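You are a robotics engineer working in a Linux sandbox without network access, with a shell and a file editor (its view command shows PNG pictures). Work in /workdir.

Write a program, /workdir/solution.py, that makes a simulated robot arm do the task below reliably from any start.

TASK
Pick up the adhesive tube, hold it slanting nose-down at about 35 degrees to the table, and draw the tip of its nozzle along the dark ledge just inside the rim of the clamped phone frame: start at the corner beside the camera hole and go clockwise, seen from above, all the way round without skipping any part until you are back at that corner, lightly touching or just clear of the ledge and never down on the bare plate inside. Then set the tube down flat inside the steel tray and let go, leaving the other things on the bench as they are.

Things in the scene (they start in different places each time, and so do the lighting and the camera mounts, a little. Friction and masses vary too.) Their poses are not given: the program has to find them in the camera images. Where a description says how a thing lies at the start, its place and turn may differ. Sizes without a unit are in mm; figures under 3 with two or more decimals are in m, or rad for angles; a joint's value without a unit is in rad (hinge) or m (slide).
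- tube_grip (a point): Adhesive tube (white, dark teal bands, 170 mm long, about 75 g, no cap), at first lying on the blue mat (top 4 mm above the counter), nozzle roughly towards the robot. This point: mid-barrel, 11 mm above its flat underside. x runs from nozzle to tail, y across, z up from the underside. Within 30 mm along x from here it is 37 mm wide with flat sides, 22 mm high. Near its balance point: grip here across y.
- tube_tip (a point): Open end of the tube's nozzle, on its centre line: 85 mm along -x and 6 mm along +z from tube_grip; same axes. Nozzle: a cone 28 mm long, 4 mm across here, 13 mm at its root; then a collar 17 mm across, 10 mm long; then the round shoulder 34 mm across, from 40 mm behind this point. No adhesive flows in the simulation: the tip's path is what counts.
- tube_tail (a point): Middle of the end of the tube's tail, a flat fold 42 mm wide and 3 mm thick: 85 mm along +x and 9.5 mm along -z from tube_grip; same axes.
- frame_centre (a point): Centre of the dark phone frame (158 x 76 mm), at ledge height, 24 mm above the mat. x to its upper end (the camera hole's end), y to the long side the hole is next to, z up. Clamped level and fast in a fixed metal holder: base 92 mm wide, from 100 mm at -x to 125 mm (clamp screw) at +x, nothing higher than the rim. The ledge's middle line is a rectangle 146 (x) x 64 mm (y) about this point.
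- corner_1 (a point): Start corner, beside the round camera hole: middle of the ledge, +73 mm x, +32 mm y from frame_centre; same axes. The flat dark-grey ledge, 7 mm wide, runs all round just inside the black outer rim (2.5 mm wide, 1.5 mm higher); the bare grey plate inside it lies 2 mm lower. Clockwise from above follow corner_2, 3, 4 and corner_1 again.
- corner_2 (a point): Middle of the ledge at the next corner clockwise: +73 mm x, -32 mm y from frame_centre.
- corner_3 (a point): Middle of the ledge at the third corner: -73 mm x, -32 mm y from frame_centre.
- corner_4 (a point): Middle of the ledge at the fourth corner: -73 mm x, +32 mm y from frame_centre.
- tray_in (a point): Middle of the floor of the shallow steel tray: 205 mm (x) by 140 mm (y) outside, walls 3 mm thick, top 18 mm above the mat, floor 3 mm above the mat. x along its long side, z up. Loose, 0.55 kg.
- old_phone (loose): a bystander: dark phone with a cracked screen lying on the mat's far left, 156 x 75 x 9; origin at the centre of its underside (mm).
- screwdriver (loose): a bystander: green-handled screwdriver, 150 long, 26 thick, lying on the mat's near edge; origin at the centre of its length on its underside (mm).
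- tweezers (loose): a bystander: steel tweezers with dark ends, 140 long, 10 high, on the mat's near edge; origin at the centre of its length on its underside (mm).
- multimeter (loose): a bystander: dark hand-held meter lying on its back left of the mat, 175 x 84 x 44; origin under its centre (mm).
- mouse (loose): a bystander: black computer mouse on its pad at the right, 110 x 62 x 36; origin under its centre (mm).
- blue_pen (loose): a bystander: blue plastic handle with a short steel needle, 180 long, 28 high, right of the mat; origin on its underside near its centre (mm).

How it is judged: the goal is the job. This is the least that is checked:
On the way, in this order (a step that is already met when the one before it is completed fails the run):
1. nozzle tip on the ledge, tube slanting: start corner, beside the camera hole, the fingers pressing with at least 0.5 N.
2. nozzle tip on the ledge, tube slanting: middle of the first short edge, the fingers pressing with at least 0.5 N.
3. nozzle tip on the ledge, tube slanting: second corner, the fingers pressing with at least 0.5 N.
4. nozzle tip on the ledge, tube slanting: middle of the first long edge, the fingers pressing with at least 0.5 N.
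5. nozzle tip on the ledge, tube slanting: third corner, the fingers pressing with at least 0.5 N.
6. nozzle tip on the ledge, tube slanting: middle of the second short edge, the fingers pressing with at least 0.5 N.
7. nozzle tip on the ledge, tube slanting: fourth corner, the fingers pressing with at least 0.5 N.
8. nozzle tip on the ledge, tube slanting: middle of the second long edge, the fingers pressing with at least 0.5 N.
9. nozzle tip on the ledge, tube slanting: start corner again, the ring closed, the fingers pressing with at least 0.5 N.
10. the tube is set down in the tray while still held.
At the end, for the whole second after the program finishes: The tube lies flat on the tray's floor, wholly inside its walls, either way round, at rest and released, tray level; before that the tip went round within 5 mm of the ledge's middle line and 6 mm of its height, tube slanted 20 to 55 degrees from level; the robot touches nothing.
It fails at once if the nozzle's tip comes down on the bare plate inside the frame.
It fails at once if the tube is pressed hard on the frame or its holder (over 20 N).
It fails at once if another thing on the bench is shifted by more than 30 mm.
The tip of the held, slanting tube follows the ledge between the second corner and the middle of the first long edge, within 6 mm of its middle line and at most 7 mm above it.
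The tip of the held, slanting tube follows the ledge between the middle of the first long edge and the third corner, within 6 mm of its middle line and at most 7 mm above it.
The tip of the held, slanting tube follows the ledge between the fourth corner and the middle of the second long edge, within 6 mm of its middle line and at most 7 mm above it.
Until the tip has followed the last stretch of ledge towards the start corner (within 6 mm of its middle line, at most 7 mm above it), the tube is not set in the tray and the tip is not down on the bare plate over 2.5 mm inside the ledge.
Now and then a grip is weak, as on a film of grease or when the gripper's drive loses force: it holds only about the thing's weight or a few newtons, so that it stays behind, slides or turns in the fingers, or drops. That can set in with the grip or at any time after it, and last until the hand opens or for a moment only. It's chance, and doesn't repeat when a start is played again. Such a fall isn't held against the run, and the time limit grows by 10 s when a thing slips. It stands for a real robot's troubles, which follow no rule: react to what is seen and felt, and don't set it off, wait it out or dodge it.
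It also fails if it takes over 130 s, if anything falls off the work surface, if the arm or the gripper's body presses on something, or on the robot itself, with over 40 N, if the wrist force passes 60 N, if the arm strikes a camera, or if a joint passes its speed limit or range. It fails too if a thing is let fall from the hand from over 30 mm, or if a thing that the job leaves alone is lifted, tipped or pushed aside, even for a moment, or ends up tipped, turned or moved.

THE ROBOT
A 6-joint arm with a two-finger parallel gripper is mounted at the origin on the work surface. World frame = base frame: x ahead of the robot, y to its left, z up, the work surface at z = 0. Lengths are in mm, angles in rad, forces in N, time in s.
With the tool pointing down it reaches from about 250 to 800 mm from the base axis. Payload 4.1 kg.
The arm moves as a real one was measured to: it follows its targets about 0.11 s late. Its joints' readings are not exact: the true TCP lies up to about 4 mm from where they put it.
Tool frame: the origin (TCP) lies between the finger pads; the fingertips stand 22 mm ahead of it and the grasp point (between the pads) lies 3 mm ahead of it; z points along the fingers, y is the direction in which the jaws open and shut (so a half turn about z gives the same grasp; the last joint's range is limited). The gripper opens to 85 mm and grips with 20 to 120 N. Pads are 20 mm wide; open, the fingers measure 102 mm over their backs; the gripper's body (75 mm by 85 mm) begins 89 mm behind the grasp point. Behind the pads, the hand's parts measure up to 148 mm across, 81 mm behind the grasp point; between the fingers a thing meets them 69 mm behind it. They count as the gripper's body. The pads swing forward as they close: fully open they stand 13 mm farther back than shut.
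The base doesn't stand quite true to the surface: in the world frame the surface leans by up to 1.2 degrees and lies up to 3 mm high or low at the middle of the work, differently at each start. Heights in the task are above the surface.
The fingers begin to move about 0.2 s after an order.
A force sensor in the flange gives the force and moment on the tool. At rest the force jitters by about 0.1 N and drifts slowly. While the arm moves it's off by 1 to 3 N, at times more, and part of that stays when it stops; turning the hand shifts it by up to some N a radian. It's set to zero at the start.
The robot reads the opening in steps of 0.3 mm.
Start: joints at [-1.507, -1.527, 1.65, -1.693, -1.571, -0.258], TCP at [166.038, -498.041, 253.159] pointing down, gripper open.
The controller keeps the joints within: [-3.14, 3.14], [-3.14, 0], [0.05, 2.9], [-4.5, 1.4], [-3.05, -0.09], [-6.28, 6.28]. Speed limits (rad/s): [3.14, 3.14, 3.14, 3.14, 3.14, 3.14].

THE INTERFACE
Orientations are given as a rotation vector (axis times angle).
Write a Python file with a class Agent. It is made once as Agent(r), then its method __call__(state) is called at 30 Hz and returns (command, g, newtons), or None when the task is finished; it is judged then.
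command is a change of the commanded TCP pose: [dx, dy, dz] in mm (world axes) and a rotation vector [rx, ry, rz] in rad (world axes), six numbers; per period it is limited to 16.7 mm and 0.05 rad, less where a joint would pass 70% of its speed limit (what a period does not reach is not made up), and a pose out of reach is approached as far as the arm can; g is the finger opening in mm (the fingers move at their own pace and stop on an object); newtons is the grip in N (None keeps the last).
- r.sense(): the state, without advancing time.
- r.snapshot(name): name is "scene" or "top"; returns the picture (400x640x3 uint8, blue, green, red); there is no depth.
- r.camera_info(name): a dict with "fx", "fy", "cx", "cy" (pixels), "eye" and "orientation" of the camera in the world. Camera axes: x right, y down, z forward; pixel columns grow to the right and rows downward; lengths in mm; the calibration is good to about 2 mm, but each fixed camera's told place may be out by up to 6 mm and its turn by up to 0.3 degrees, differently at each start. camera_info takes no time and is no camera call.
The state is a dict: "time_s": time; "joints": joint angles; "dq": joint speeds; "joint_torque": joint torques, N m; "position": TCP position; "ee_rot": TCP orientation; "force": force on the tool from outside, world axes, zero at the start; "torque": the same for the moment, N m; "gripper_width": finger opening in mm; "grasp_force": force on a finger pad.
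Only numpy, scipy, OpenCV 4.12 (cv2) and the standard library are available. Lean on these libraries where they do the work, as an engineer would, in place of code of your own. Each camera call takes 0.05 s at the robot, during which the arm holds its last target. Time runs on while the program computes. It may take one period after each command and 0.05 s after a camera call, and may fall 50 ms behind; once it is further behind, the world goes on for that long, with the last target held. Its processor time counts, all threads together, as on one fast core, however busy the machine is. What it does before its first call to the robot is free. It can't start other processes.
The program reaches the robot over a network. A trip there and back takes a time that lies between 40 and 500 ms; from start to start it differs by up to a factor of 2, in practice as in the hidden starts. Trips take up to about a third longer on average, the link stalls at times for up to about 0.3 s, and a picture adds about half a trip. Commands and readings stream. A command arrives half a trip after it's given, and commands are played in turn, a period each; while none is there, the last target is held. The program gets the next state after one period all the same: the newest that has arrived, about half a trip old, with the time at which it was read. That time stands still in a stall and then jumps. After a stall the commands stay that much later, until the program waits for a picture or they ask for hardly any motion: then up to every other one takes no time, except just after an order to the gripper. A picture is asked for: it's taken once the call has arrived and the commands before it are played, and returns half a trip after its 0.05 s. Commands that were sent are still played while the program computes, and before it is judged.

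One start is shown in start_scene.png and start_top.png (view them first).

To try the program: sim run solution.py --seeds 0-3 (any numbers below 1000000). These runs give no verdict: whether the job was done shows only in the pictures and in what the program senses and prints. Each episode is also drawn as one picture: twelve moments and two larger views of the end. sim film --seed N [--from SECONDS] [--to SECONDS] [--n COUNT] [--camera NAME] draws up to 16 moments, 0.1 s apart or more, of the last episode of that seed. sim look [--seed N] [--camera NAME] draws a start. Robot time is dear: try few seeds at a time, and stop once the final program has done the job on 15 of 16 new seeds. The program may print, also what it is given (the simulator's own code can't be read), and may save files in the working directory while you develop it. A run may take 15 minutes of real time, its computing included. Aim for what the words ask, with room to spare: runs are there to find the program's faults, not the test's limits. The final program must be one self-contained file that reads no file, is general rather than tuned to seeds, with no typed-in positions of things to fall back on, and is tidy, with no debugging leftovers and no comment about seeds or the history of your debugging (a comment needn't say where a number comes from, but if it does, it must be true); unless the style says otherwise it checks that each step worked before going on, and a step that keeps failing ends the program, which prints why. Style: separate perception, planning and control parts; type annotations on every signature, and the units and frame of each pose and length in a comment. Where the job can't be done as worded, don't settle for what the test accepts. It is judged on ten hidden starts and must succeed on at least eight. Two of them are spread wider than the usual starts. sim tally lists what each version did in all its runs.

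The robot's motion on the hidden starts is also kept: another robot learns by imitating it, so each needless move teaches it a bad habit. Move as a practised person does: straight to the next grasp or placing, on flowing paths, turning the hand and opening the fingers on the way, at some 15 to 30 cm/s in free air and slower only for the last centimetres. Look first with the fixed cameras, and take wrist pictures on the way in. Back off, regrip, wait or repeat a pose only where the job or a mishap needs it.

View /workdir/start_scene.png

View /workdir/start_top.png

```bash
cd /workdir; ls -la; sim --help; sim run --help; sim look --help; sim film --help; nproc; python3 -V
```

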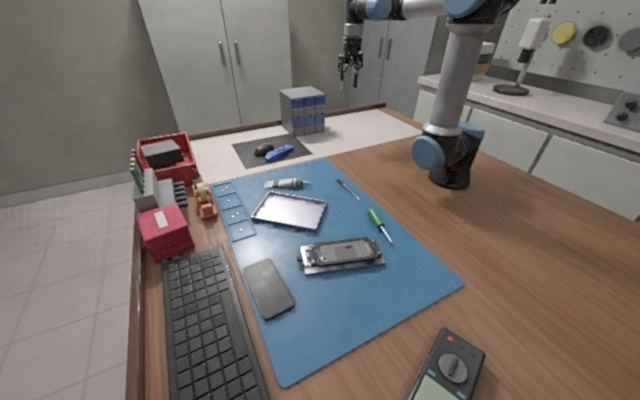

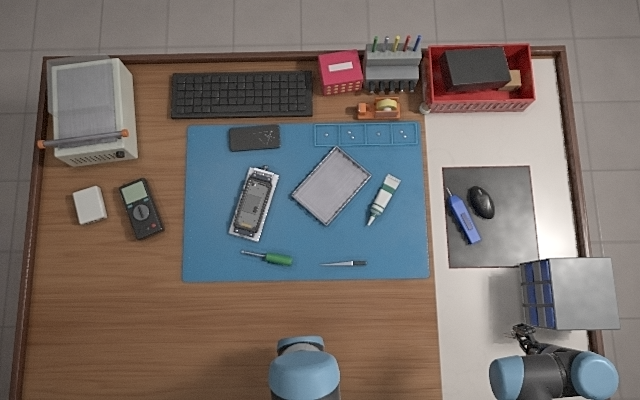

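```text
total 688
drwxr-xr-x  3 agent agent   4096 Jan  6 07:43 .
drwxr-xr-x 23 root  root    4096 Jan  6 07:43 ..
drwxr-xr-x  2 agent agent   4096 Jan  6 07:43 pics
-rw-r--r--  1 agent agent 334906 Jan  1  1970 start_scene.png
-rw-r--r--  1 agent agent 355781 Jan  1  1970 start_top.png
usage: sim [-h] {run,look,film,tally} ...

positional arguments:
  {run,look,film,tally}

options:
  -h, --help            show this help message and exit
usage: sim run [-h] [--seeds SEEDS] [--film] program

positional arguments:
  program

options:
  -h, --help     show this help message and exit
  --seeds SEEDS
  --film
usage: sim look [-h] [--seed SEED] [--camera CAMERA]

options:
  -h, --help       show this help message and exit
  --seed SEED
  --camera CAMERA
usage: sim film [-h] [--seed SEED] [--from START] [--to STOP] [--n N]
                [--camera CAMERA]

options:
  -h, --help       show this help message and exit
  --seed SEED
  --from START
  --to STOP
  --n N
  --camera CAMERA
4
Python 3.13.15
```

```bash
cd /workdir; mkdir -p dev data; cat > dev/probe.py <<'E'
import numpy as np, cv2, pickle, time, os
class Agent:
    def __init__(s,r):
        s.r=r; s.n=0
        st=r.sense(); print(st)
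        d={}
        for c in ('scene','top'):
            d[c]=r.camera_info(c); print(c,d[c])
            d[c+'_img']=[r.snapshot(c) for i in range(2)]
            print(r.sense()['time_s'])
        d['st']=st
        k=len(os.listdir('/workdir/data'))
        pickle.dump(d,open(f'/workdir/data/p{k}_{os.getpid()}.pkl','wb'))
    def __call__(s,st):
        s.n+=1
        print(st['time_s'],st['force'])
        if s.n>3: return None
        return [0]*6,85,None
E
sim run dev/probe.py --seeds 0; ls data pics; sim look --seed 1 --camera top; sim tally
```

```bash
cd /workdir; python3 -c "
import cv2
t=cv2.imread('start_top.png');s=cv2.imread('start_scene.png')
a=cv2.resize(t[130:280,200:430],None,fx=6,fy=6,interpolation=cv2.INTER_CUBIC)
b=cv2.resize(s[160:300,200:430],None,fx=6,fy=6,interpolation=cv2.INTER_CUBIC)
cv2.imwrite('/tmp/a.png',a);cv2.imwrite('/tmp/b.png',b)"
```

View /tmp/a.png

View /tmp/b.png

```text
seed 0: ran (3.46 s)
  peaks (forces smoothed over 0.04 s; joint_speed as a share of its limit): {'wrist_N': 0.03, 'joint_speed': 0.0}
  printed:
    {'time_s': 0.0, 'joints': array([-1.507116, -1.527108,  1.649628, -1.6932  , -1.5708  , -0.258132]), 'dq': array([ 1.71040873e-03, -1.23834908e-03, -4.17458379e-03, -3.57816883e-04,
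           -3.32153136e-03, -6.38568980e-05]), 'joint_torque': array([-1.76058044e-01, -2.43593171e+01, -2.30147496e+01, -2.53752222e+00,
            8.83414058e-04,  1.76534067e-03]), 'position': array([ 166.02898629, -498.03362673,  253.14907012]), 'ee_rot': array([-2.54857822e+00,  1.83679164e+00,  1.20507269e-04]), 'force': array([0., 0., 0.]), 'torque': array([-3.62051174e-05, -5.09417568e-04,  3.08151985e-04]), 'grasp_force': 0.0, 'gripper_width': 85.44900000000001}
    scene {'fx': 265.408964324082, 'fy': 265.408964324082, 'cx': 319.6502249423689, 'cy': 199.44099730414277, 'eye': array([857.66691316, 545.66213693, 591.97613774]), 'orientation': array([-0.63017879, -2.59490338,  1.19968807])}
    0.8083
    top {'fx': 495.6982066073409, 'fy': 495.6982066073409, 'cx': 308.2441175356681, 'cy': 200.69354639045292, 'eye': array([ 275.41549638,  -53.69625379, 1429.11436769]), 'orientation': array([-2.08290807,  2.13284949, -0.20629695])}
    1.7583
    1.7583 [ 0.25374435 -0.29926636 -0.00242506]
    1.8167 [ 0.22968556 -0.14271549 -0.12459415]
    1.85 [ 0.35324001  0.40366262 -0.1269206 ]
    1.8667 [ 0.23615519 -0.00421653  0.0514117 ]
seed 0 drawn, picture: /workdir/pics/film_1_0.png
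1 run
data:
p0_860.pkl

pics:
film_1_0.png
picture: /workdir/pics/look_1.png
version 1, dev/probe.py: 1 runs, on seeds 0; peak wrist force 0 N, highest fall 0 mm, largest shift of a thing to be left alone 0 mm
The program as it stands hasn't run.
```

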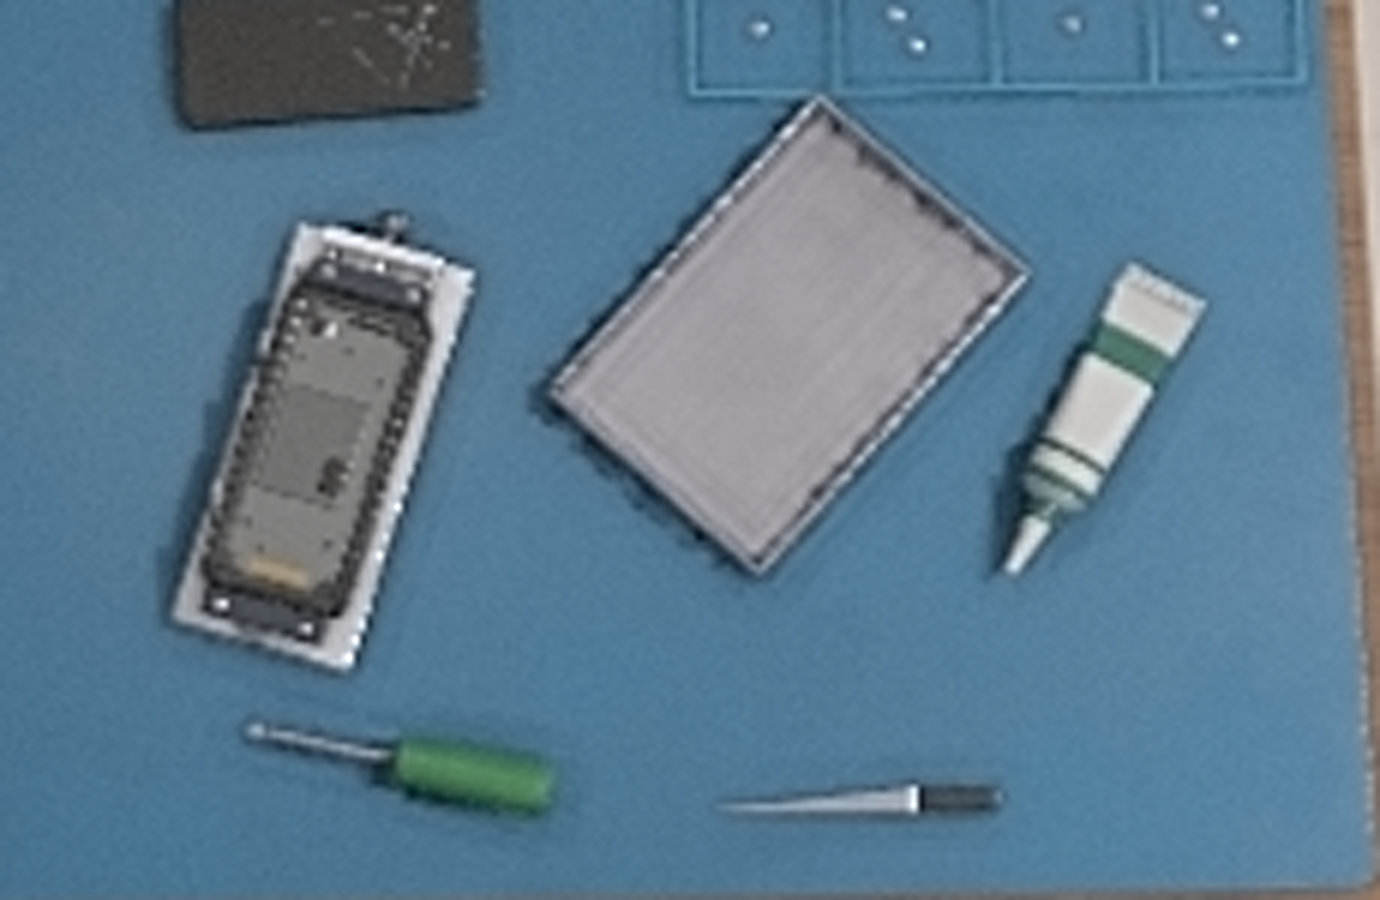

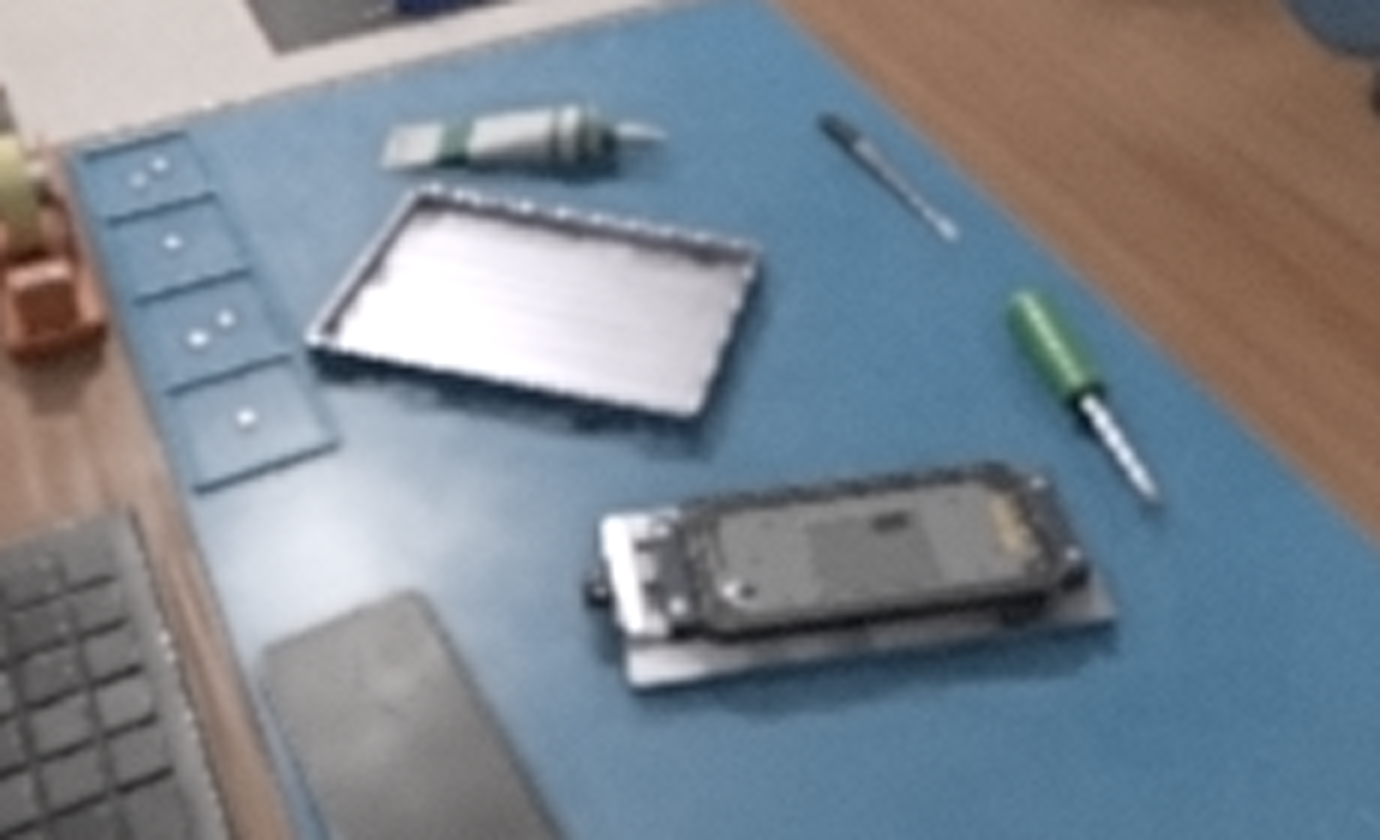

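```bash
cd /workdir; for s in 0 1 2 3 4 5 6 7 8 9 10 11; do for c in top scene; do f=$(sim look --seed $s --camera $c | sed 's/picture: //'); cp $f data/look_${s}_$c.png; done; done; ls pics; python3 -c "
import cv2,numpy as np
for c,sl in (('top',np.s_[100:300,150:470]),('scene',np.s_[140:340,170:490])):
  im=[cv2.imread(f'data/look_{s}_{c}.png') for s in range(12)]
  print(im[0].shape)
  im=[cv2.resize(i[sl],None,fx=1.6,fy=1.6,interpolation=cv2.INTER_CUBIC) for i in im]
  cv2.imwrite(f'/tmp/{c}.png',np.vstack([np.hstack(im[i*3:i*3+3]) for i in range(4)]))
"
```

View /tmp/top.png

View /tmp/scene.png

View /workdir/pics/film_1_0.png

```text
film_1_0.png
look_1.png
look_10.png
look_11.png
look_12.png
look_13.png
look_14.png
look_15.png
look_16.png
look_17.png
look_18.png
look_19.png
look_2.png
look_20.png
look_21.png
look_22.png
look_23.png
look_24.png
look_25.png
look_3.png
look_4.png
look_5.png
look_6.png
look_7.png
look_8.png
look_9.png
(400, 640, 3)
(400, 640, 3)
```

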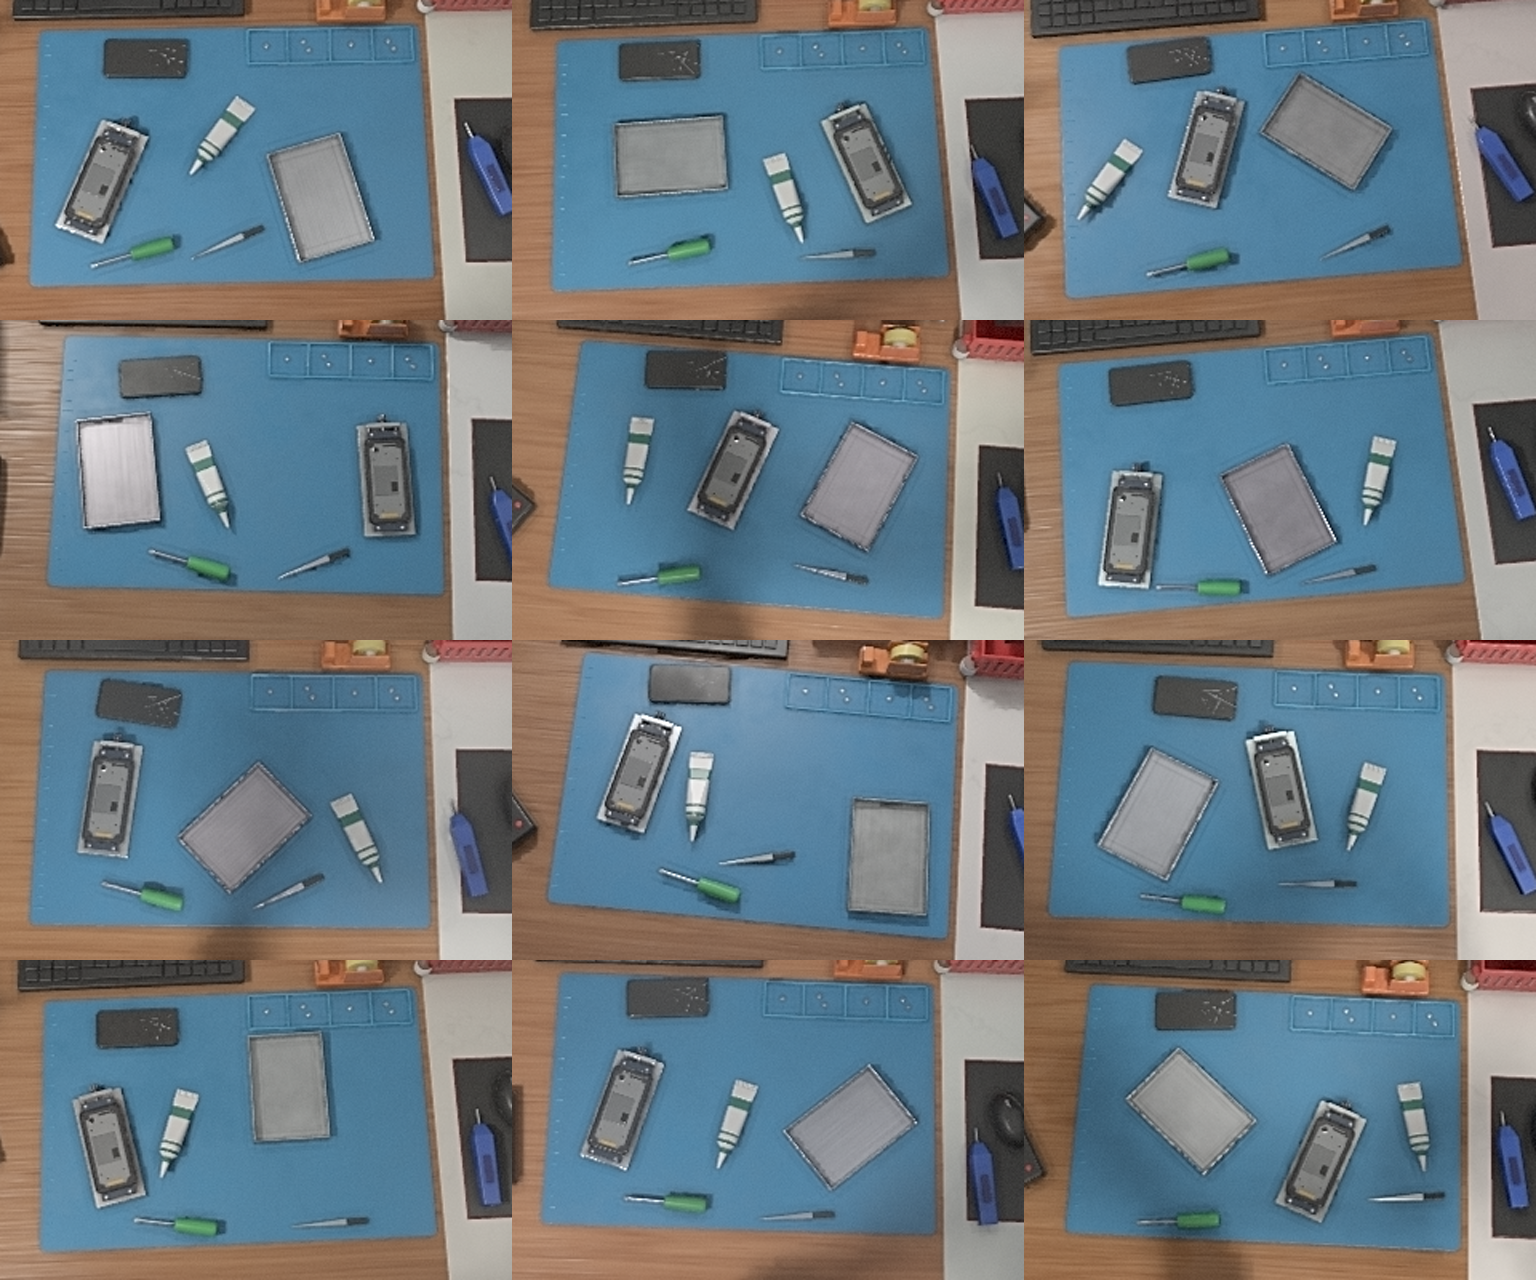

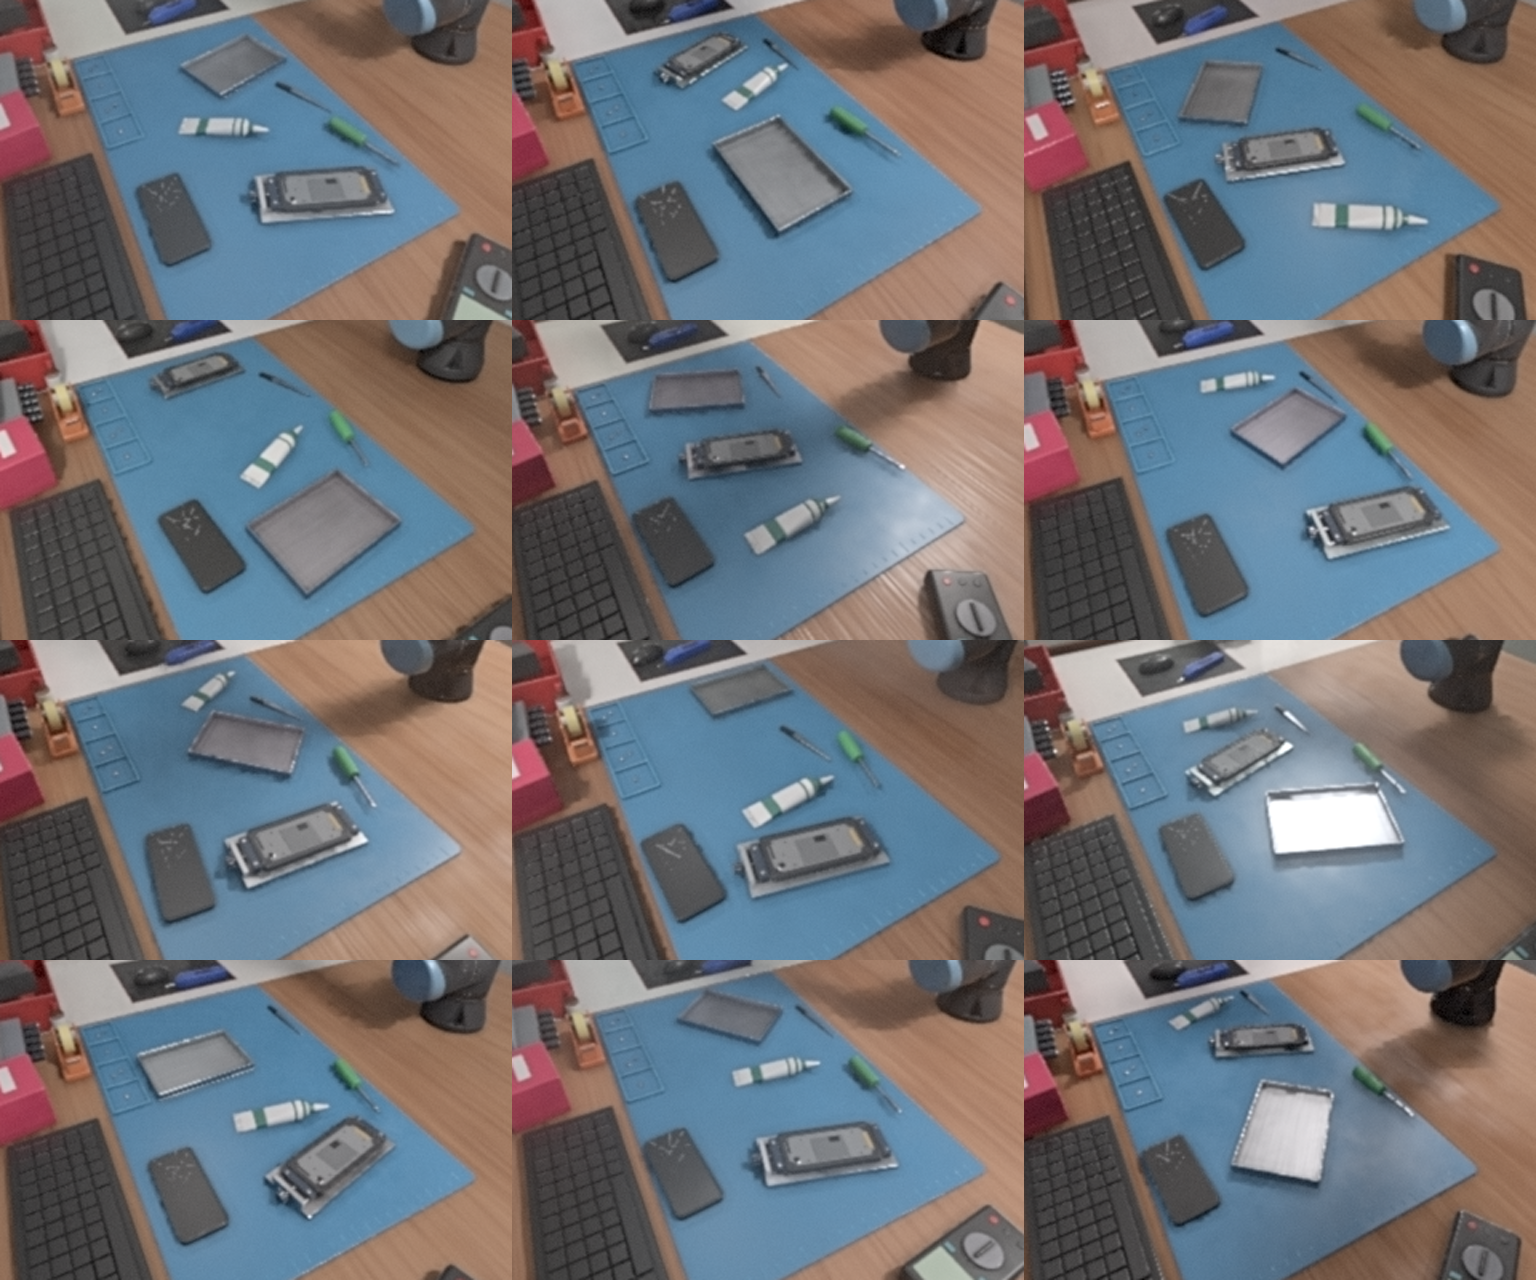

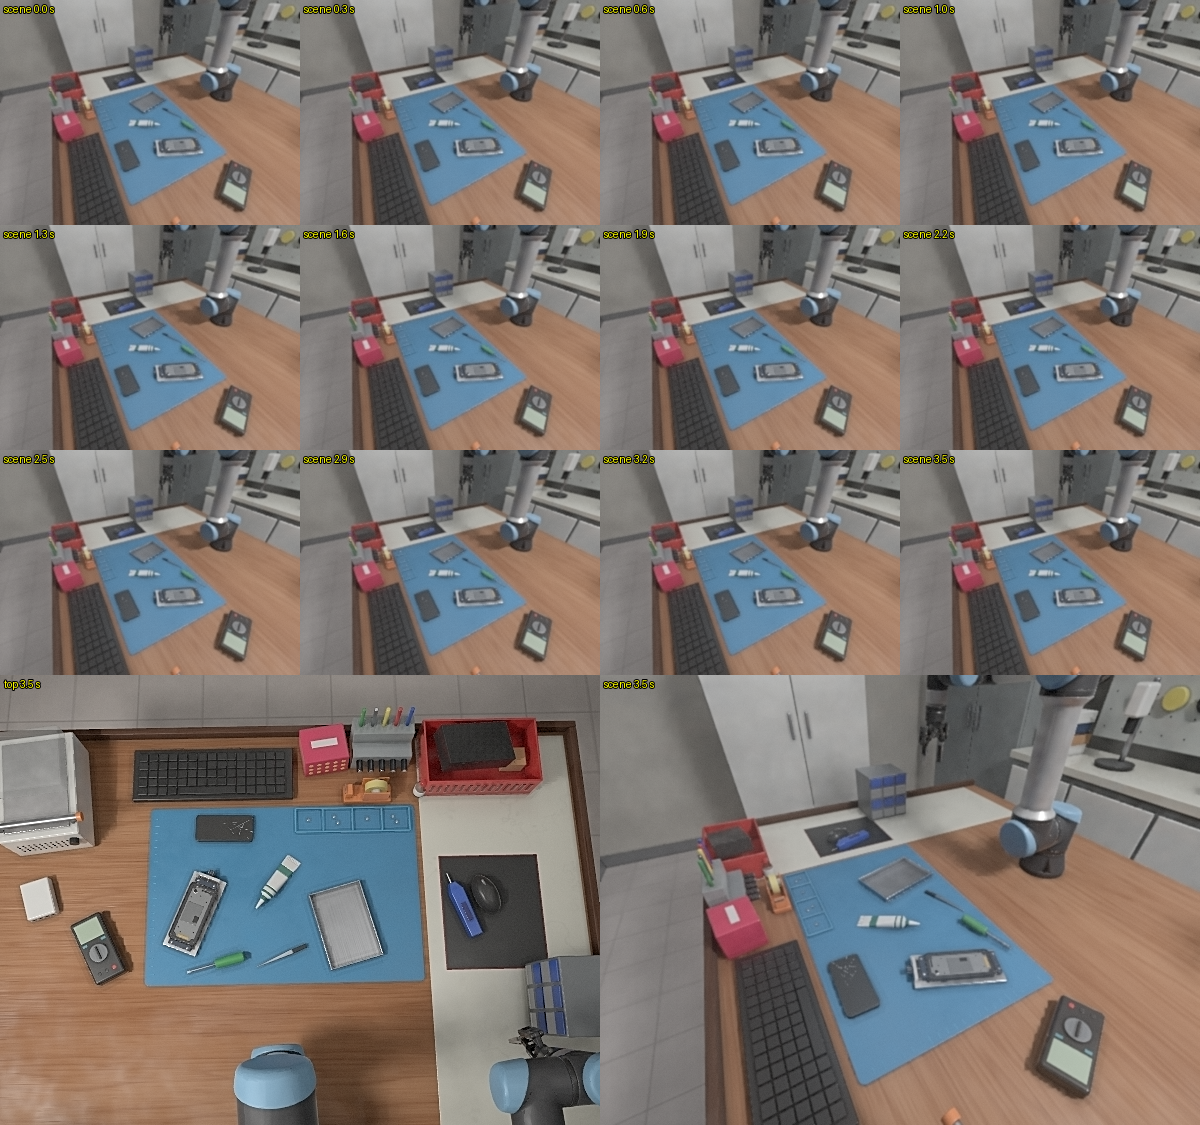

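```bash
cd /workdir; rm data/p0*; cat > dev/probe.py <<'E'
import numpy as np, cv2, pickle, time, os
class Agent:
    def __init__(s,r):
        d={}
        for c in ('scene','top'):
            d[c]=r.camera_info(c); print(c,d[c])
            d[c+'_img']=r.snapshot(c)
        print(r.sense()['time_s'])
        d['st']=r.sense()
        n='p_%d'%int(d['top']['eye'][0]*1000); print(n)
        pickle.dump(d,open(f'/workdir/data/{n}.pkl','wb'))
    def __call__(s,st):
        return None
E
sim run dev/probe.py --seeds 0-7 | grep -v peaks; sim look --camera foo
```

```bash
cd /workdir; cat > /tmp/k.py <<'E'
import numpy as np
from scipy.spatial.transform import Rotation as R
d=[162.5,0,0,133.3,99.7,99.6];a=[0,-425,-392.2,0,0,0];al=[np.pi/2,0,0,np.pi/2,-np.pi/2,0]
q=[-1.507116, -1.527108,  1.649628, -1.6932  , -1.5708  , -0.258132]
T=np.diag([-1.,-1,1,1])
for i in range(6):
    c,s,ca,sa=np.cos(q[i]),np.sin(q[i]),np.cos(al[i]),np.sin(al[i])
    T=T@np.array([[c,-s*ca,s*sa,a[i]*c],[s,c*ca,-c*sa,a[i]*s],[0,sa,ca,d[i]],[0,0,0,1]]);print(T[:3,3].round(1))
print(T.round(3));print(R.from_rotvec([-2.54857822e+00,  1.83679164e+00,  1.20507269e-04]).as_matrix().round(3))
E
python3 /tmp/k.py
```

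```text
seed 0: ran (2.27 s)
  printed:
    scene {'fx': 265.408964324082, 'fy': 265.408964324082, 'cx': 319.6502249423689, 'cy': 199.44099730414277, 'eye': array([857.66691316, 545.66213693, 591.97613774]), 'orientation': array([-0.63017879, -2.59490338,  1.19968807])}
    top {'fx': 495.6982066073409, 'fy': 495.6982066073409, 'cx': 308.2441175356681, 'cy': 200.69354639045292, 'eye': array([ 275.41549638,  -53.69625379, 1429.11436769]), 'orientation': array([-2.08290807,  2.13284949, -0.20629695])}
    0.8083
    p_275415
seed 1: ran (2.63 s)
  printed:
    scene {'fx': 265.408964324082, 'fy': 265.408964324082, 'cx': 319.6502249423689, 'cy': 199.44099730414277, 'eye': array([869.2088308 , 531.39453433, 538.72639582]), 'orientation': array([-0.6521972 , -2.55265708,  1.22309465])}
    top {'fx': 495.6982066073409, 'fy': 495.6982066073409, 'cx': 308.2441175356681, 'cy': 200.69354639045292, 'eye': array([ 281.43617582,  -25.62500721, 1452.19440394]), 'orientation': array([-2.07634119,  2.15585257, -0.20390718])}
    1.05
    p_281436
seed 2: ran (2.23 s)
  printed:
    scene {'fx': 265.408964324082, 'fy': 265.408964324082, 'cx': 319.6502249423689, 'cy': 199.44099730414277, 'eye': array([874.74487325, 550.42242293, 577.36287949]), 'orientation': array([-0.6690807 , -2.58752011,  1.23651644])}
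    top {'fx': 495.6982066073409, 'fy': 495.6982066073409, 'cx': 308.2441175356681, 'cy': 200.69354639045292, 'eye': array([ 263.73433326,  -30.40983675, 1451.40160054]), 'orientation': array([-2.01563729,  2.19569909, -0.22305785])}
    0.7917
    p_263734
seed 3: ran (2.6 s)
  printed:
    scene {'fx': 265.408964324082, 'fy': 265.408964324082, 'cx': 319.6502249423689, 'cy': 199.44099730414277, 'eye': array([864.60957163, 539.63317657, 577.18314746]), 'orientation': array([-0.67514525, -2.59834757,  1.22440488])}
    top {'fx': 495.6982066073409, 'fy': 495.6982066073409, 'cx': 308.2441175356681, 'cy': 200.69354639045292, 'eye': array([ 253.09149307,  -35.40532775, 1445.6971859 ]), 'orientation': array([-2.13210547,  2.08516064, -0.20466006])}
    1.0667
    p_253091
seed 4: ran (2.71 s)
  printed:
    scene {'fx': 265.408964324082, 'fy': 265.408964324082, 'cx': 319.6502249423689, 'cy': 199.44099730414277, 'eye': array([880.24480586, 570.02357241, 566.74785492]), 'orientation': array([-0.6814037 , -2.53549223,  1.25084793])}
    top {'fx': 495.6982066073409, 'fy': 495.6982066073409, 'cx': 308.2441175356681, 'cy': 200.69354639045292, 'eye': array([ 275.56308979,  -35.18622028, 1457.37812604]), 'orientation': array([-2.19313414,  2.03314686, -0.21286724])}
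    1.225
    p_275563
seed 5: ran (2.55 s)
  printed:
    scene {'fx': 265.408964324082, 'fy': 265.408964324082, 'cx': 319.6502249423689, 'cy': 199.44099730414277, 'eye': array([863.99877858, 530.16338586, 577.56206046]), 'orientation': array([-0.57854864, -2.59708518,  1.21590821])}
    top {'fx': 495.6982066073409, 'fy': 495.6982066073409, 'cx': 308.2441175356681, 'cy': 200.69354639045292, 'eye': array([ 267.90045709,  -40.08999749, 1437.91293555]), 'orientation': array([-2.00938048,  2.20606186, -0.20330673])}
    1.075
    p_267900
seed 6: ran (2.93 s)
  printed:
    scene {'fx': 265.408964324082, 'fy': 265.408964324082, 'cx': 319.6502249423689, 'cy': 199.44099730414277, 'eye': array([867.33327819, 544.41300329, 575.53495819]), 'orientation': array([-0.64109399, -2.57752601,  1.21107281])}
    top {'fx': 495.6982066073409, 'fy': 495.6982066073409, 'cx': 308.2441175356681, 'cy': 200.69354639045292, 'eye': array([ 315.11799357,  -46.3929276 , 1446.97485404]), 'orientation': array([-2.14065817,  2.11373861, -0.19074132])}
    1.4083
    p_315117
seed 7: ran (2.33 s)
  printed:
    scene {'fx': 265.408964324082, 'fy': 265.408964324082, 'cx': 319.6502249423689, 'cy': 199.44099730414277, 'eye': array([846.53317059, 526.08427061, 557.17655309]), 'orientation': array([-0.65544676, -2.59430674,  1.24490836])}
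    top {'fx': 495.6982066073409, 'fy': 495.6982066073409, 'cx': 308.2441175356681, 'cy': 200.69354639045292, 'eye': array([ 240.80706375,  -59.87722601, 1429.81936588]), 'orientation': array([-2.18825664,  1.99157685, -0.21949047])}
    0.8917
    p_240807
8 run
refused: cameras: scene, top
```

```text
[  0.    0.  162.5]
[  1.2 -18.5 587.1]
[  26.  -407.   539.2]
[ 159.  -398.5  539.2]
[ 165.3 -498.   539.2]
[ 165.3 -498.   439.6]
[[-9.49000e-01 -3.16000e-01 -0.00000e+00  1.65326e+02]
 [-3.16000e-01  9.49000e-01  0.00000e+00 -4.97999e+02]
 [-0.00000e+00  0.00000e+00 -1.00000e+00  4.39551e+02]
 [ 0.00000e+00  0.00000e+00  0.00000e+00  1.00000e+00]]
[[ 0.316 -0.949 -0.   ]
 [-0.949 -0.316  0.   ]
 [-0.    -0.    -1.   ]]
```

```bash
cd /workdir; i=0; for n in 275415 281436 263734 253091 275563 267900 315117 240807; do mv data/p_$n.pkl data/s$i.pkl; i=$((i+1)); done
cat > dev/c.py <<'E'
import numpy as np, cv2, pickle
from scipy.spatial.transform import Rotation as R
def load(i): return pickle.load(open(f'/workdir/data/s{i}.pkl','rb'))
def proj(c,P):
    p=(np.asarray(P)-c['eye'])@R.from_rotvec(c['orientation']).as_matrix()
    return np.stack([c['fx']*p[...,0]/p[...,2]+c['cx'],c['fy']*p[...,1]/p[...,2]+c['cy']],-1)
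def rect(c,img,z,x0=850,y0=480,h=650,w=900,s=1.):
    v,u=np.mgrid[0:int(h/s),0:int(w/s)]*s
    m=proj(c,np.stack([x0-v,y0-u,0*u+z],-1)).astype(np.float32)
    return cv2.remap(img,m[...,0],m[...,1],cv2.INTER_CUBIC)
E
python3 - <<'E'
import sys; sys.path.insert(0,'/workdir/dev')
from c import *
o=[]
for i in (0,3):
    d=load(i); o.append(np.hstack([rect(d[c],d[c+'_img'],4) for c in ('top','scene')]))
cv2.imwrite('/tmp/a.png',np.vstack(o))
d=load(7)
a=cv2.resize(d['top_img'][135:235,195:295],None,fx=9,fy=9,interpolation=cv2.INTER_NEAREST)
b=cv2.resize(d['scene_img'][205:305,300:400],None,fx=9,fy=9,interpolation=cv2.INTER_NEAREST)
cv2.imwrite('/tmp/b.png',np.hstack([a,b]))
E
```

View /tmp/a.png

View /tmp/b.png

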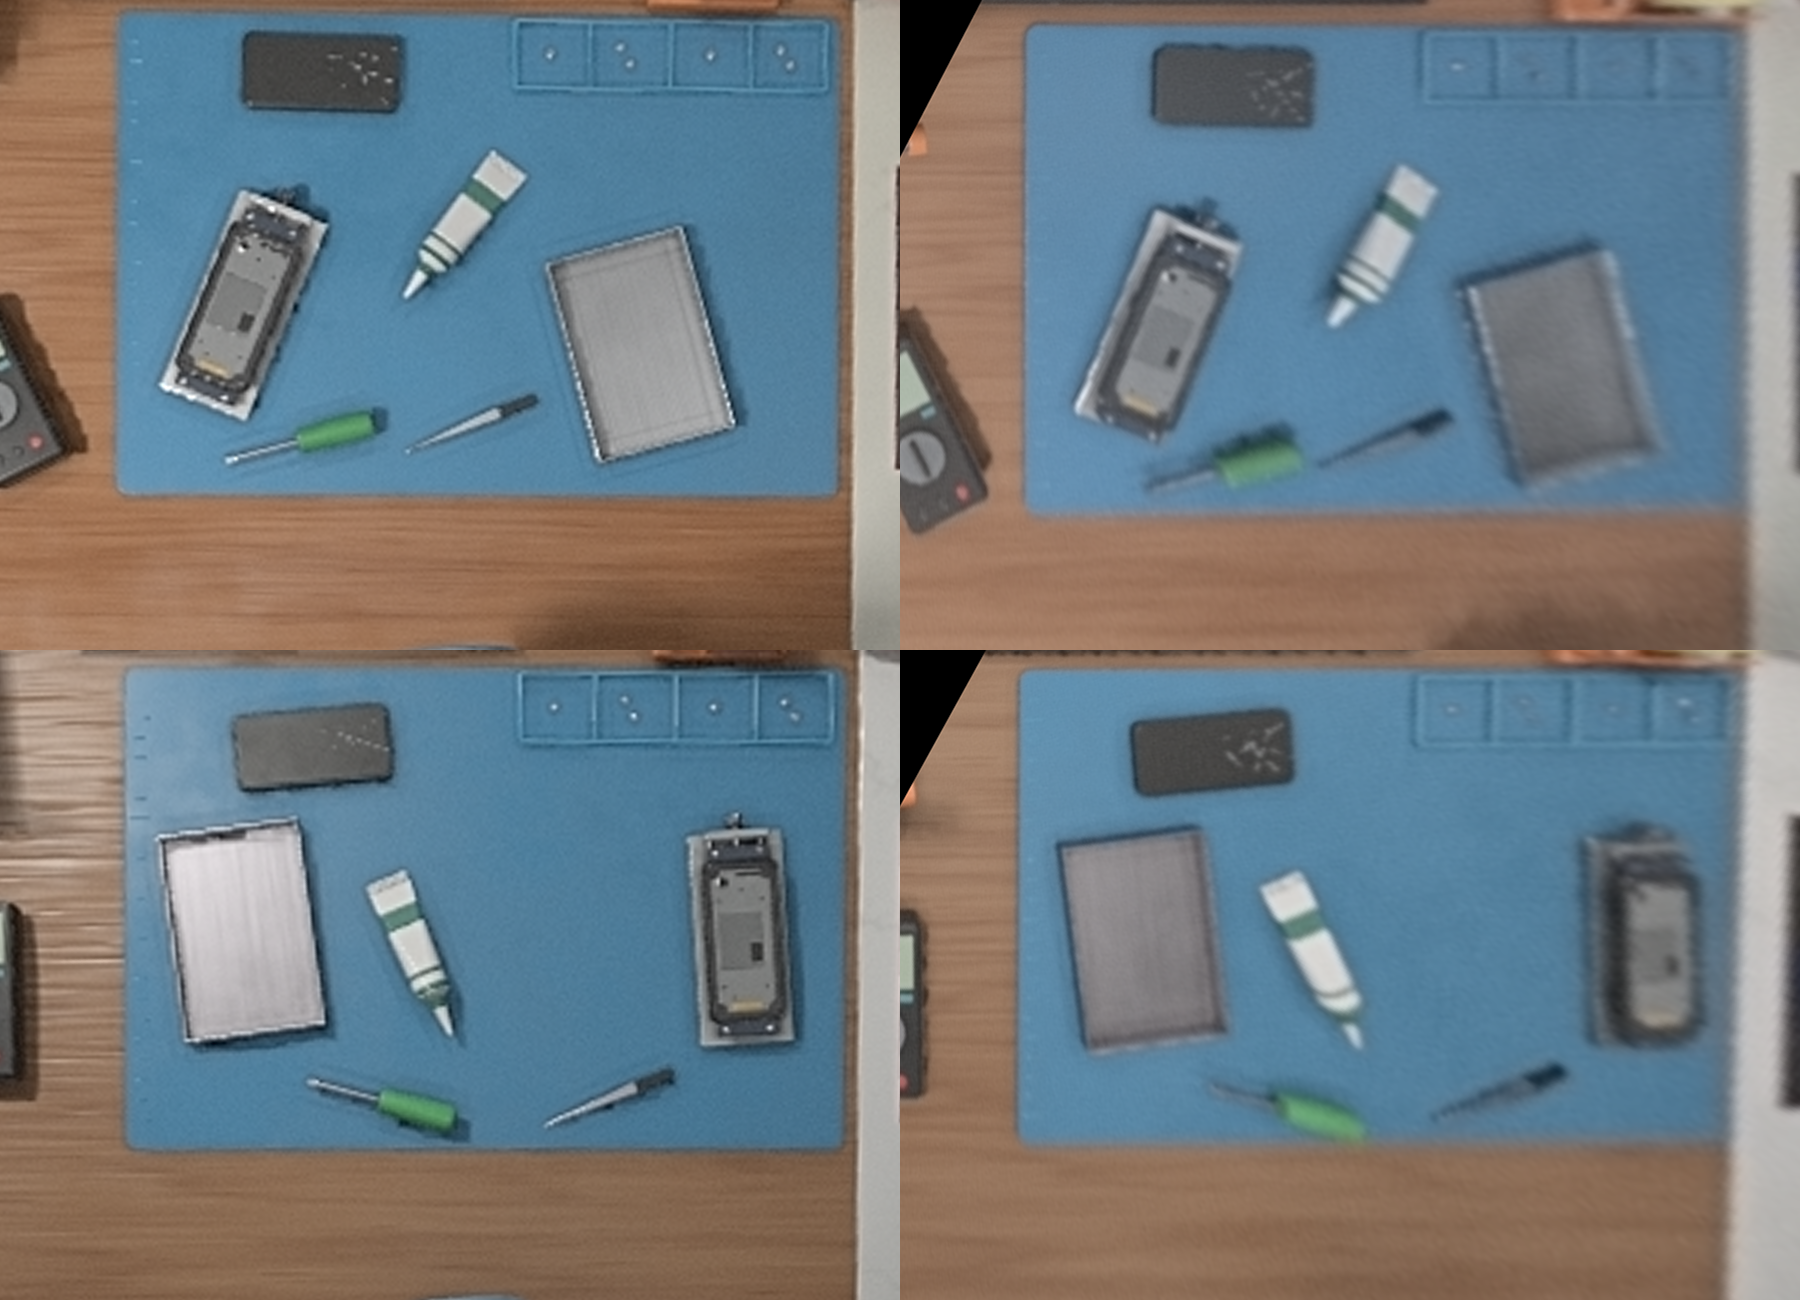

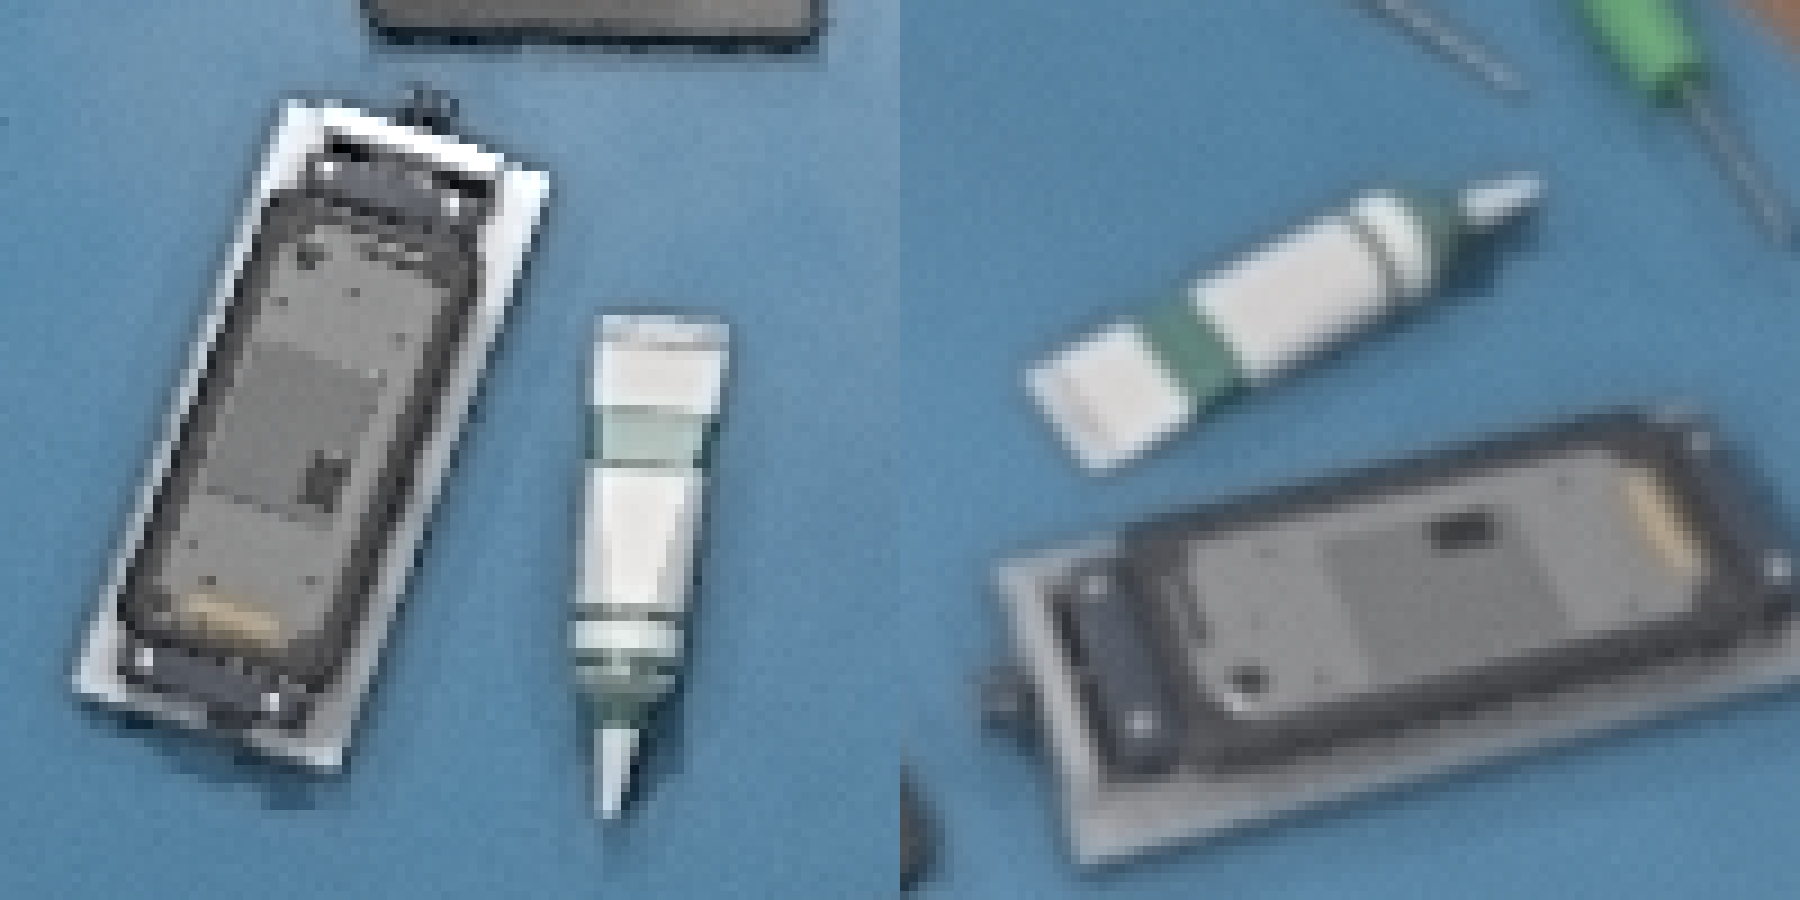

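```bash
cd /workdir; time (for s in $(seq 12 47); do for c in top scene; do f=$(sim look --seed $s --camera $c | sed 's/picture: //'); mv $f data/look_${s}_$c.png; done; done); rm -f pics/look*; sim tally
```

```bash
cd /workdir; cat > dev/mat.py <<'E'
from c import *
from scipy.optimize import least_squares
from scipy.ndimage import map_coordinates
np.set_printoptions(suppress=True,precision=2,linewidth=160)
def mat_quad(img):
    f=cv2.GaussianBlur(img,(0,0),1).astype(np.float32)
    m=((f[...,0]-f[...,2]>12)&(f[...,1]-f[...,2]>5)).astype(np.uint8)
    m=cv2.morphologyEx(m,cv2.MORPH_OPEN,np.ones((3,3)))
    c=max(cv2.findContours(m,cv2.RETR_EXTERNAL,cv2.CHAIN_APPROX_NONE)[0],key=cv2.contourArea)
    return cv2.approxPolyN(cv2.convexHull(c),4).reshape(4,2).astype(float)
def edge_pts(img,a,b,inside):
    f=img[...,0].astype(np.float32)-img[...,2]
    t=(b-a)/np.linalg.norm(b-a); n=np.array([-t[1],t[0]])
    if n@(inside-a)>0:n=-n
    s=np.linspace(.05,.95,60)[:,None]; P=a+s*(b-a); k=np.arange(-5,5.01,.25)
    Q=P[:,None]+k[:,None]*n
    pr=np.mean([map_coordinates(f,[Q[...,1]+j*t[1],Q[...,0]+j*t[0]],order=1,mode='nearest') for j in (-1.5,-.5,.5,1.5)],0)
    g=-np.gradient(pr,axis=1); g=cv2.GaussianBlur(g,(9,1),2)
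    out=[]
    for p,gi,pi in zip(P,g,pr):
        j=gi[8:-8].argmax()+8; w=np.clip(gi[j-8:j+9]-.3*gi[j],0,None)
        if pi[j-8]-pi[j+8]>15: out.append(p+n*(w@k[j-8:j+9])/w.sum())
    return np.array(out)
def back(c,uv,z):
    d=np.stack([(uv[...,0]-c['cx'])/c['fx'],(uv[...,1]-c['cy'])/c['fy'],np.ones(uv.shape[:-1])],-1)@R.from_rotvec(c['orientation']).as_matrix().T
    return c['eye']+d*((z-c['eye'][2])/d[...,2])[...,None]
def edges(c,img):
    q=mat_quad(img); W=back(c,q,4); W=W-W.mean(0); q=q[np.argsort(np.arctan2(W[:,1],W[:,0]))] # (-,-),(+,-),(+,+),(-,+)
    return [edge_pts(img,q[i],q[(i+1)%4],q.mean(0)) for i in range(4)]
S=np.array([[-1,-1],[1,-1],[1,1],[-1,1]])
def cam(c,x): return dict(c,eye=c['eye']+x[:3],orientation=(R.from_rotvec(np.radians(x[3:6]))*R.from_rotvec(c['orientation'])).as_rotvec())
def eres(c,E,Rm,t,size,low):
    r=[]
    for i in range(4):
        z=low[i]
        a,b=proj(c,np.c_[S[[i,(i+1)%4]]*size/2,[z,z]]@Rm.T+t); d=(b-a)/np.linalg.norm(b-a)
        r.append((E[i]-a)@[-d[1],d[0]])
    return r
LOW={'top':[0,4,4,4],'scene':[4,0,4,0]}
if __name__=='__main__':
  for i in range(8):
    d=load(i); E={c:edges(d[c],d[c+'_img']) for c in LOW}
    def res(x,full=False):
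        Rm=R.from_rotvec(np.radians(x[12:15])).as_matrix()
        r=sum([eres(cam(d[c],x[6*k:6*k+6]),E[c],Rm,x[15:18],x[18:20],LOW[c]) for k,c in enumerate(LOW)],[])
        if full: return r
        return np.r_[np.concatenate(r)/1.,x[:12]/np.tile([3.5]*3+[.17]*3,2),x[12:14]/.6,x[17]/1.8]
    s=least_squares(res,np.r_[np.zeros(15),600,0,0,480,720],loss='soft_l1',f_scale=2)
    x=s.x; sd=np.sqrt(np.diag(np.linalg.inv(s.jac.T@s.jac)))
    print(i,x[:6],x[6:12],'|',x[12:]); r=res(x,True)
    print('   mean',np.array([np.median(a) for a in r]),'sd',np.array([a.std() for a in r]),'curv',np.array([np.polyfit(np.linspace(-1,1,len(a)),a,2)[0] for a in r]))
  print(sd)
E
cd dev; python3 mat.py
```

```text
version 1, dev/probe.py: 1 runs, on seeds 0; peak wrist force 0 N, highest fall 0 mm, largest shift of a thing to be left alone 0 mm
version 2, dev/probe.py: 8 runs, on seeds 0-7; peak wrist force 0 N, highest fall 0 mm, largest shift of a thing to be left alone 0 mm
The program as it stands hasn't run.

real	1m38.076s
user	0m2.529s
sys	0m0.758s
```

```text
0 [-2.98 -1.4  -0.27  0.02  0.14 -0.05] [ 2.98  1.4  -3.92 -0.06 -0.12  0.09] | [  1.04   0.52  -0.17 588.79  -0.53   1.02 482.02 721.41]
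   mean [ 0.02 -0.07  0.04 -0.05 -0.16  0.03 -0.03  0.14] sd [0.1  0.21 0.08 0.1  0.17 0.15 0.04 0.14] curv [ 0.01  0.12  0.01  0.03  0.04  0.04 -0.02 -0.02]
1 [ 1.63 -2.39 -1.27 -0.1  -0.11 -0.11] [-1.63  2.39  3.02 -0.08  0.02  0.02] | [  0.33   1.2   -0.06 589.3    4.73  -0.4  480.07 718.17]
   mean [ 0.03 -0.09  0.03 -0.02 -0.08  0.02 -0.04  0.05] sd [0.04 0.23 0.07 0.07 0.13 0.12 0.06 0.15] curv [-0.    0.03 -0.01  0.03 -0.03  0.09  0.07  0.05]
2 [-2.53  0.35 -2.12  0.06  0.18 -0.04] [ 2.53 -0.35  3.26 -0.22 -0.02  0.12] | [  1.25   0.02  -0.03 590.57   2.03  -0.25 481.53 720.77]
   mean [ 0.01 -0.04  0.01 -0.03 -0.1  -0.   -0.    0.12] sd [0.07 0.24 0.09 0.06 0.09 0.21 0.07 0.19] curv [ 0.04 -0.18  0.05  0.    0.01 -0.27 -0.08 -0.27]
3 [-0.13  1.32  0.15  0.11  0.03  0.03] [ 0.13 -1.32  0.81 -0.1   0.03  0.  ] | [  0.27  -0.69   0.06 590.29  -0.24  -0.25 481.28 720.84]
   mean [ 0.   -0.04 -0.01 -0.02 -0.05 -0.01  0.01  0.01] sd [0.1  0.19 0.09 0.1  0.28 0.19 0.11 0.16] curv [ 0.04 -0.03 -0.02  0.03 -0.31  0.15 -0.02 -0.1 ]
4 [ 0.1   0.99  2.12  0.11 -0.05  0.11] [-0.1  -0.99 -5.01  0.01 -0.09 -0.08] | [  0.21   0.96  -0.11 587.56   2.57   0.55 481.16 719.95]
   mean [ 0.02 -0.15  0.01 -0.05 -0.05  0.   -0.01  0.03] sd [0.1  0.26 0.04 0.08 0.13 0.23 0.08 0.25] curv [-0.06 -0.01  0.06  0.02 -0.18 -0.37 -0.02 -0.2 ]
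5 [ 0.3   0.23  1.09  0.03 -0.04  0.12] [-0.3  -0.23 -2.18 -0.04 -0.04 -0.12] | [  1.11   0.44  -0.08 590.65   1.26   0.27 480.92 719.28]
   mean [ 0.02 -0.11  0.01 -0.03 -0.03  0.03 -0.01  0.01] sd [0.1  0.16 0.07 0.05 0.12 0.19 0.05 0.18] curv [ 0.02  0.08  0.   -0.03  0.03  0.1   0.06 -0.21]
6 [ 0.89  0.09  1.41  0.14 -0.1  -0.09] [-0.9  -0.09 -2.64 -0.1  -0.04  0.07] | [  0.46   0.98   0.16 592.85  -0.14   0.29 482.77 722.48]
   mean [ 0.04 -0.11  0.02 -0.03 -0.08  0.05 -0.02  0.05] sd [0.1  0.27 0.05 0.13 0.13 0.15 0.07 0.14] curv [0.03 0.16 0.01 0.07 0.02 0.17 0.07 0.01]
7 [-0.51  0.42  0.27  0.04  0.1  -0.12] [ 0.51 -0.42 -0.8  -0.06 -0.11  0.15] | [  0.84   0.13   0.03 587.94  -0.78   0.14 482.87 721.15]
   mean [ 0.   -0.1   0.04 -0.02 -0.11 -0.05  0.03 -0.  ] sd [0.11 0.28 0.16 0.06 0.37 0.21 0.25 0.16] curv [ 0.02 -0.04 -0.03  0.05  0.39  0.01 -0.03  0.21]
[3.1  3.04 3.22 0.13 0.13 0.14 3.1  3.04 2.15 0.15 0.16 0.14 0.18 0.21 0.14 3.3  3.32 1.72 1.33 1.88]
```

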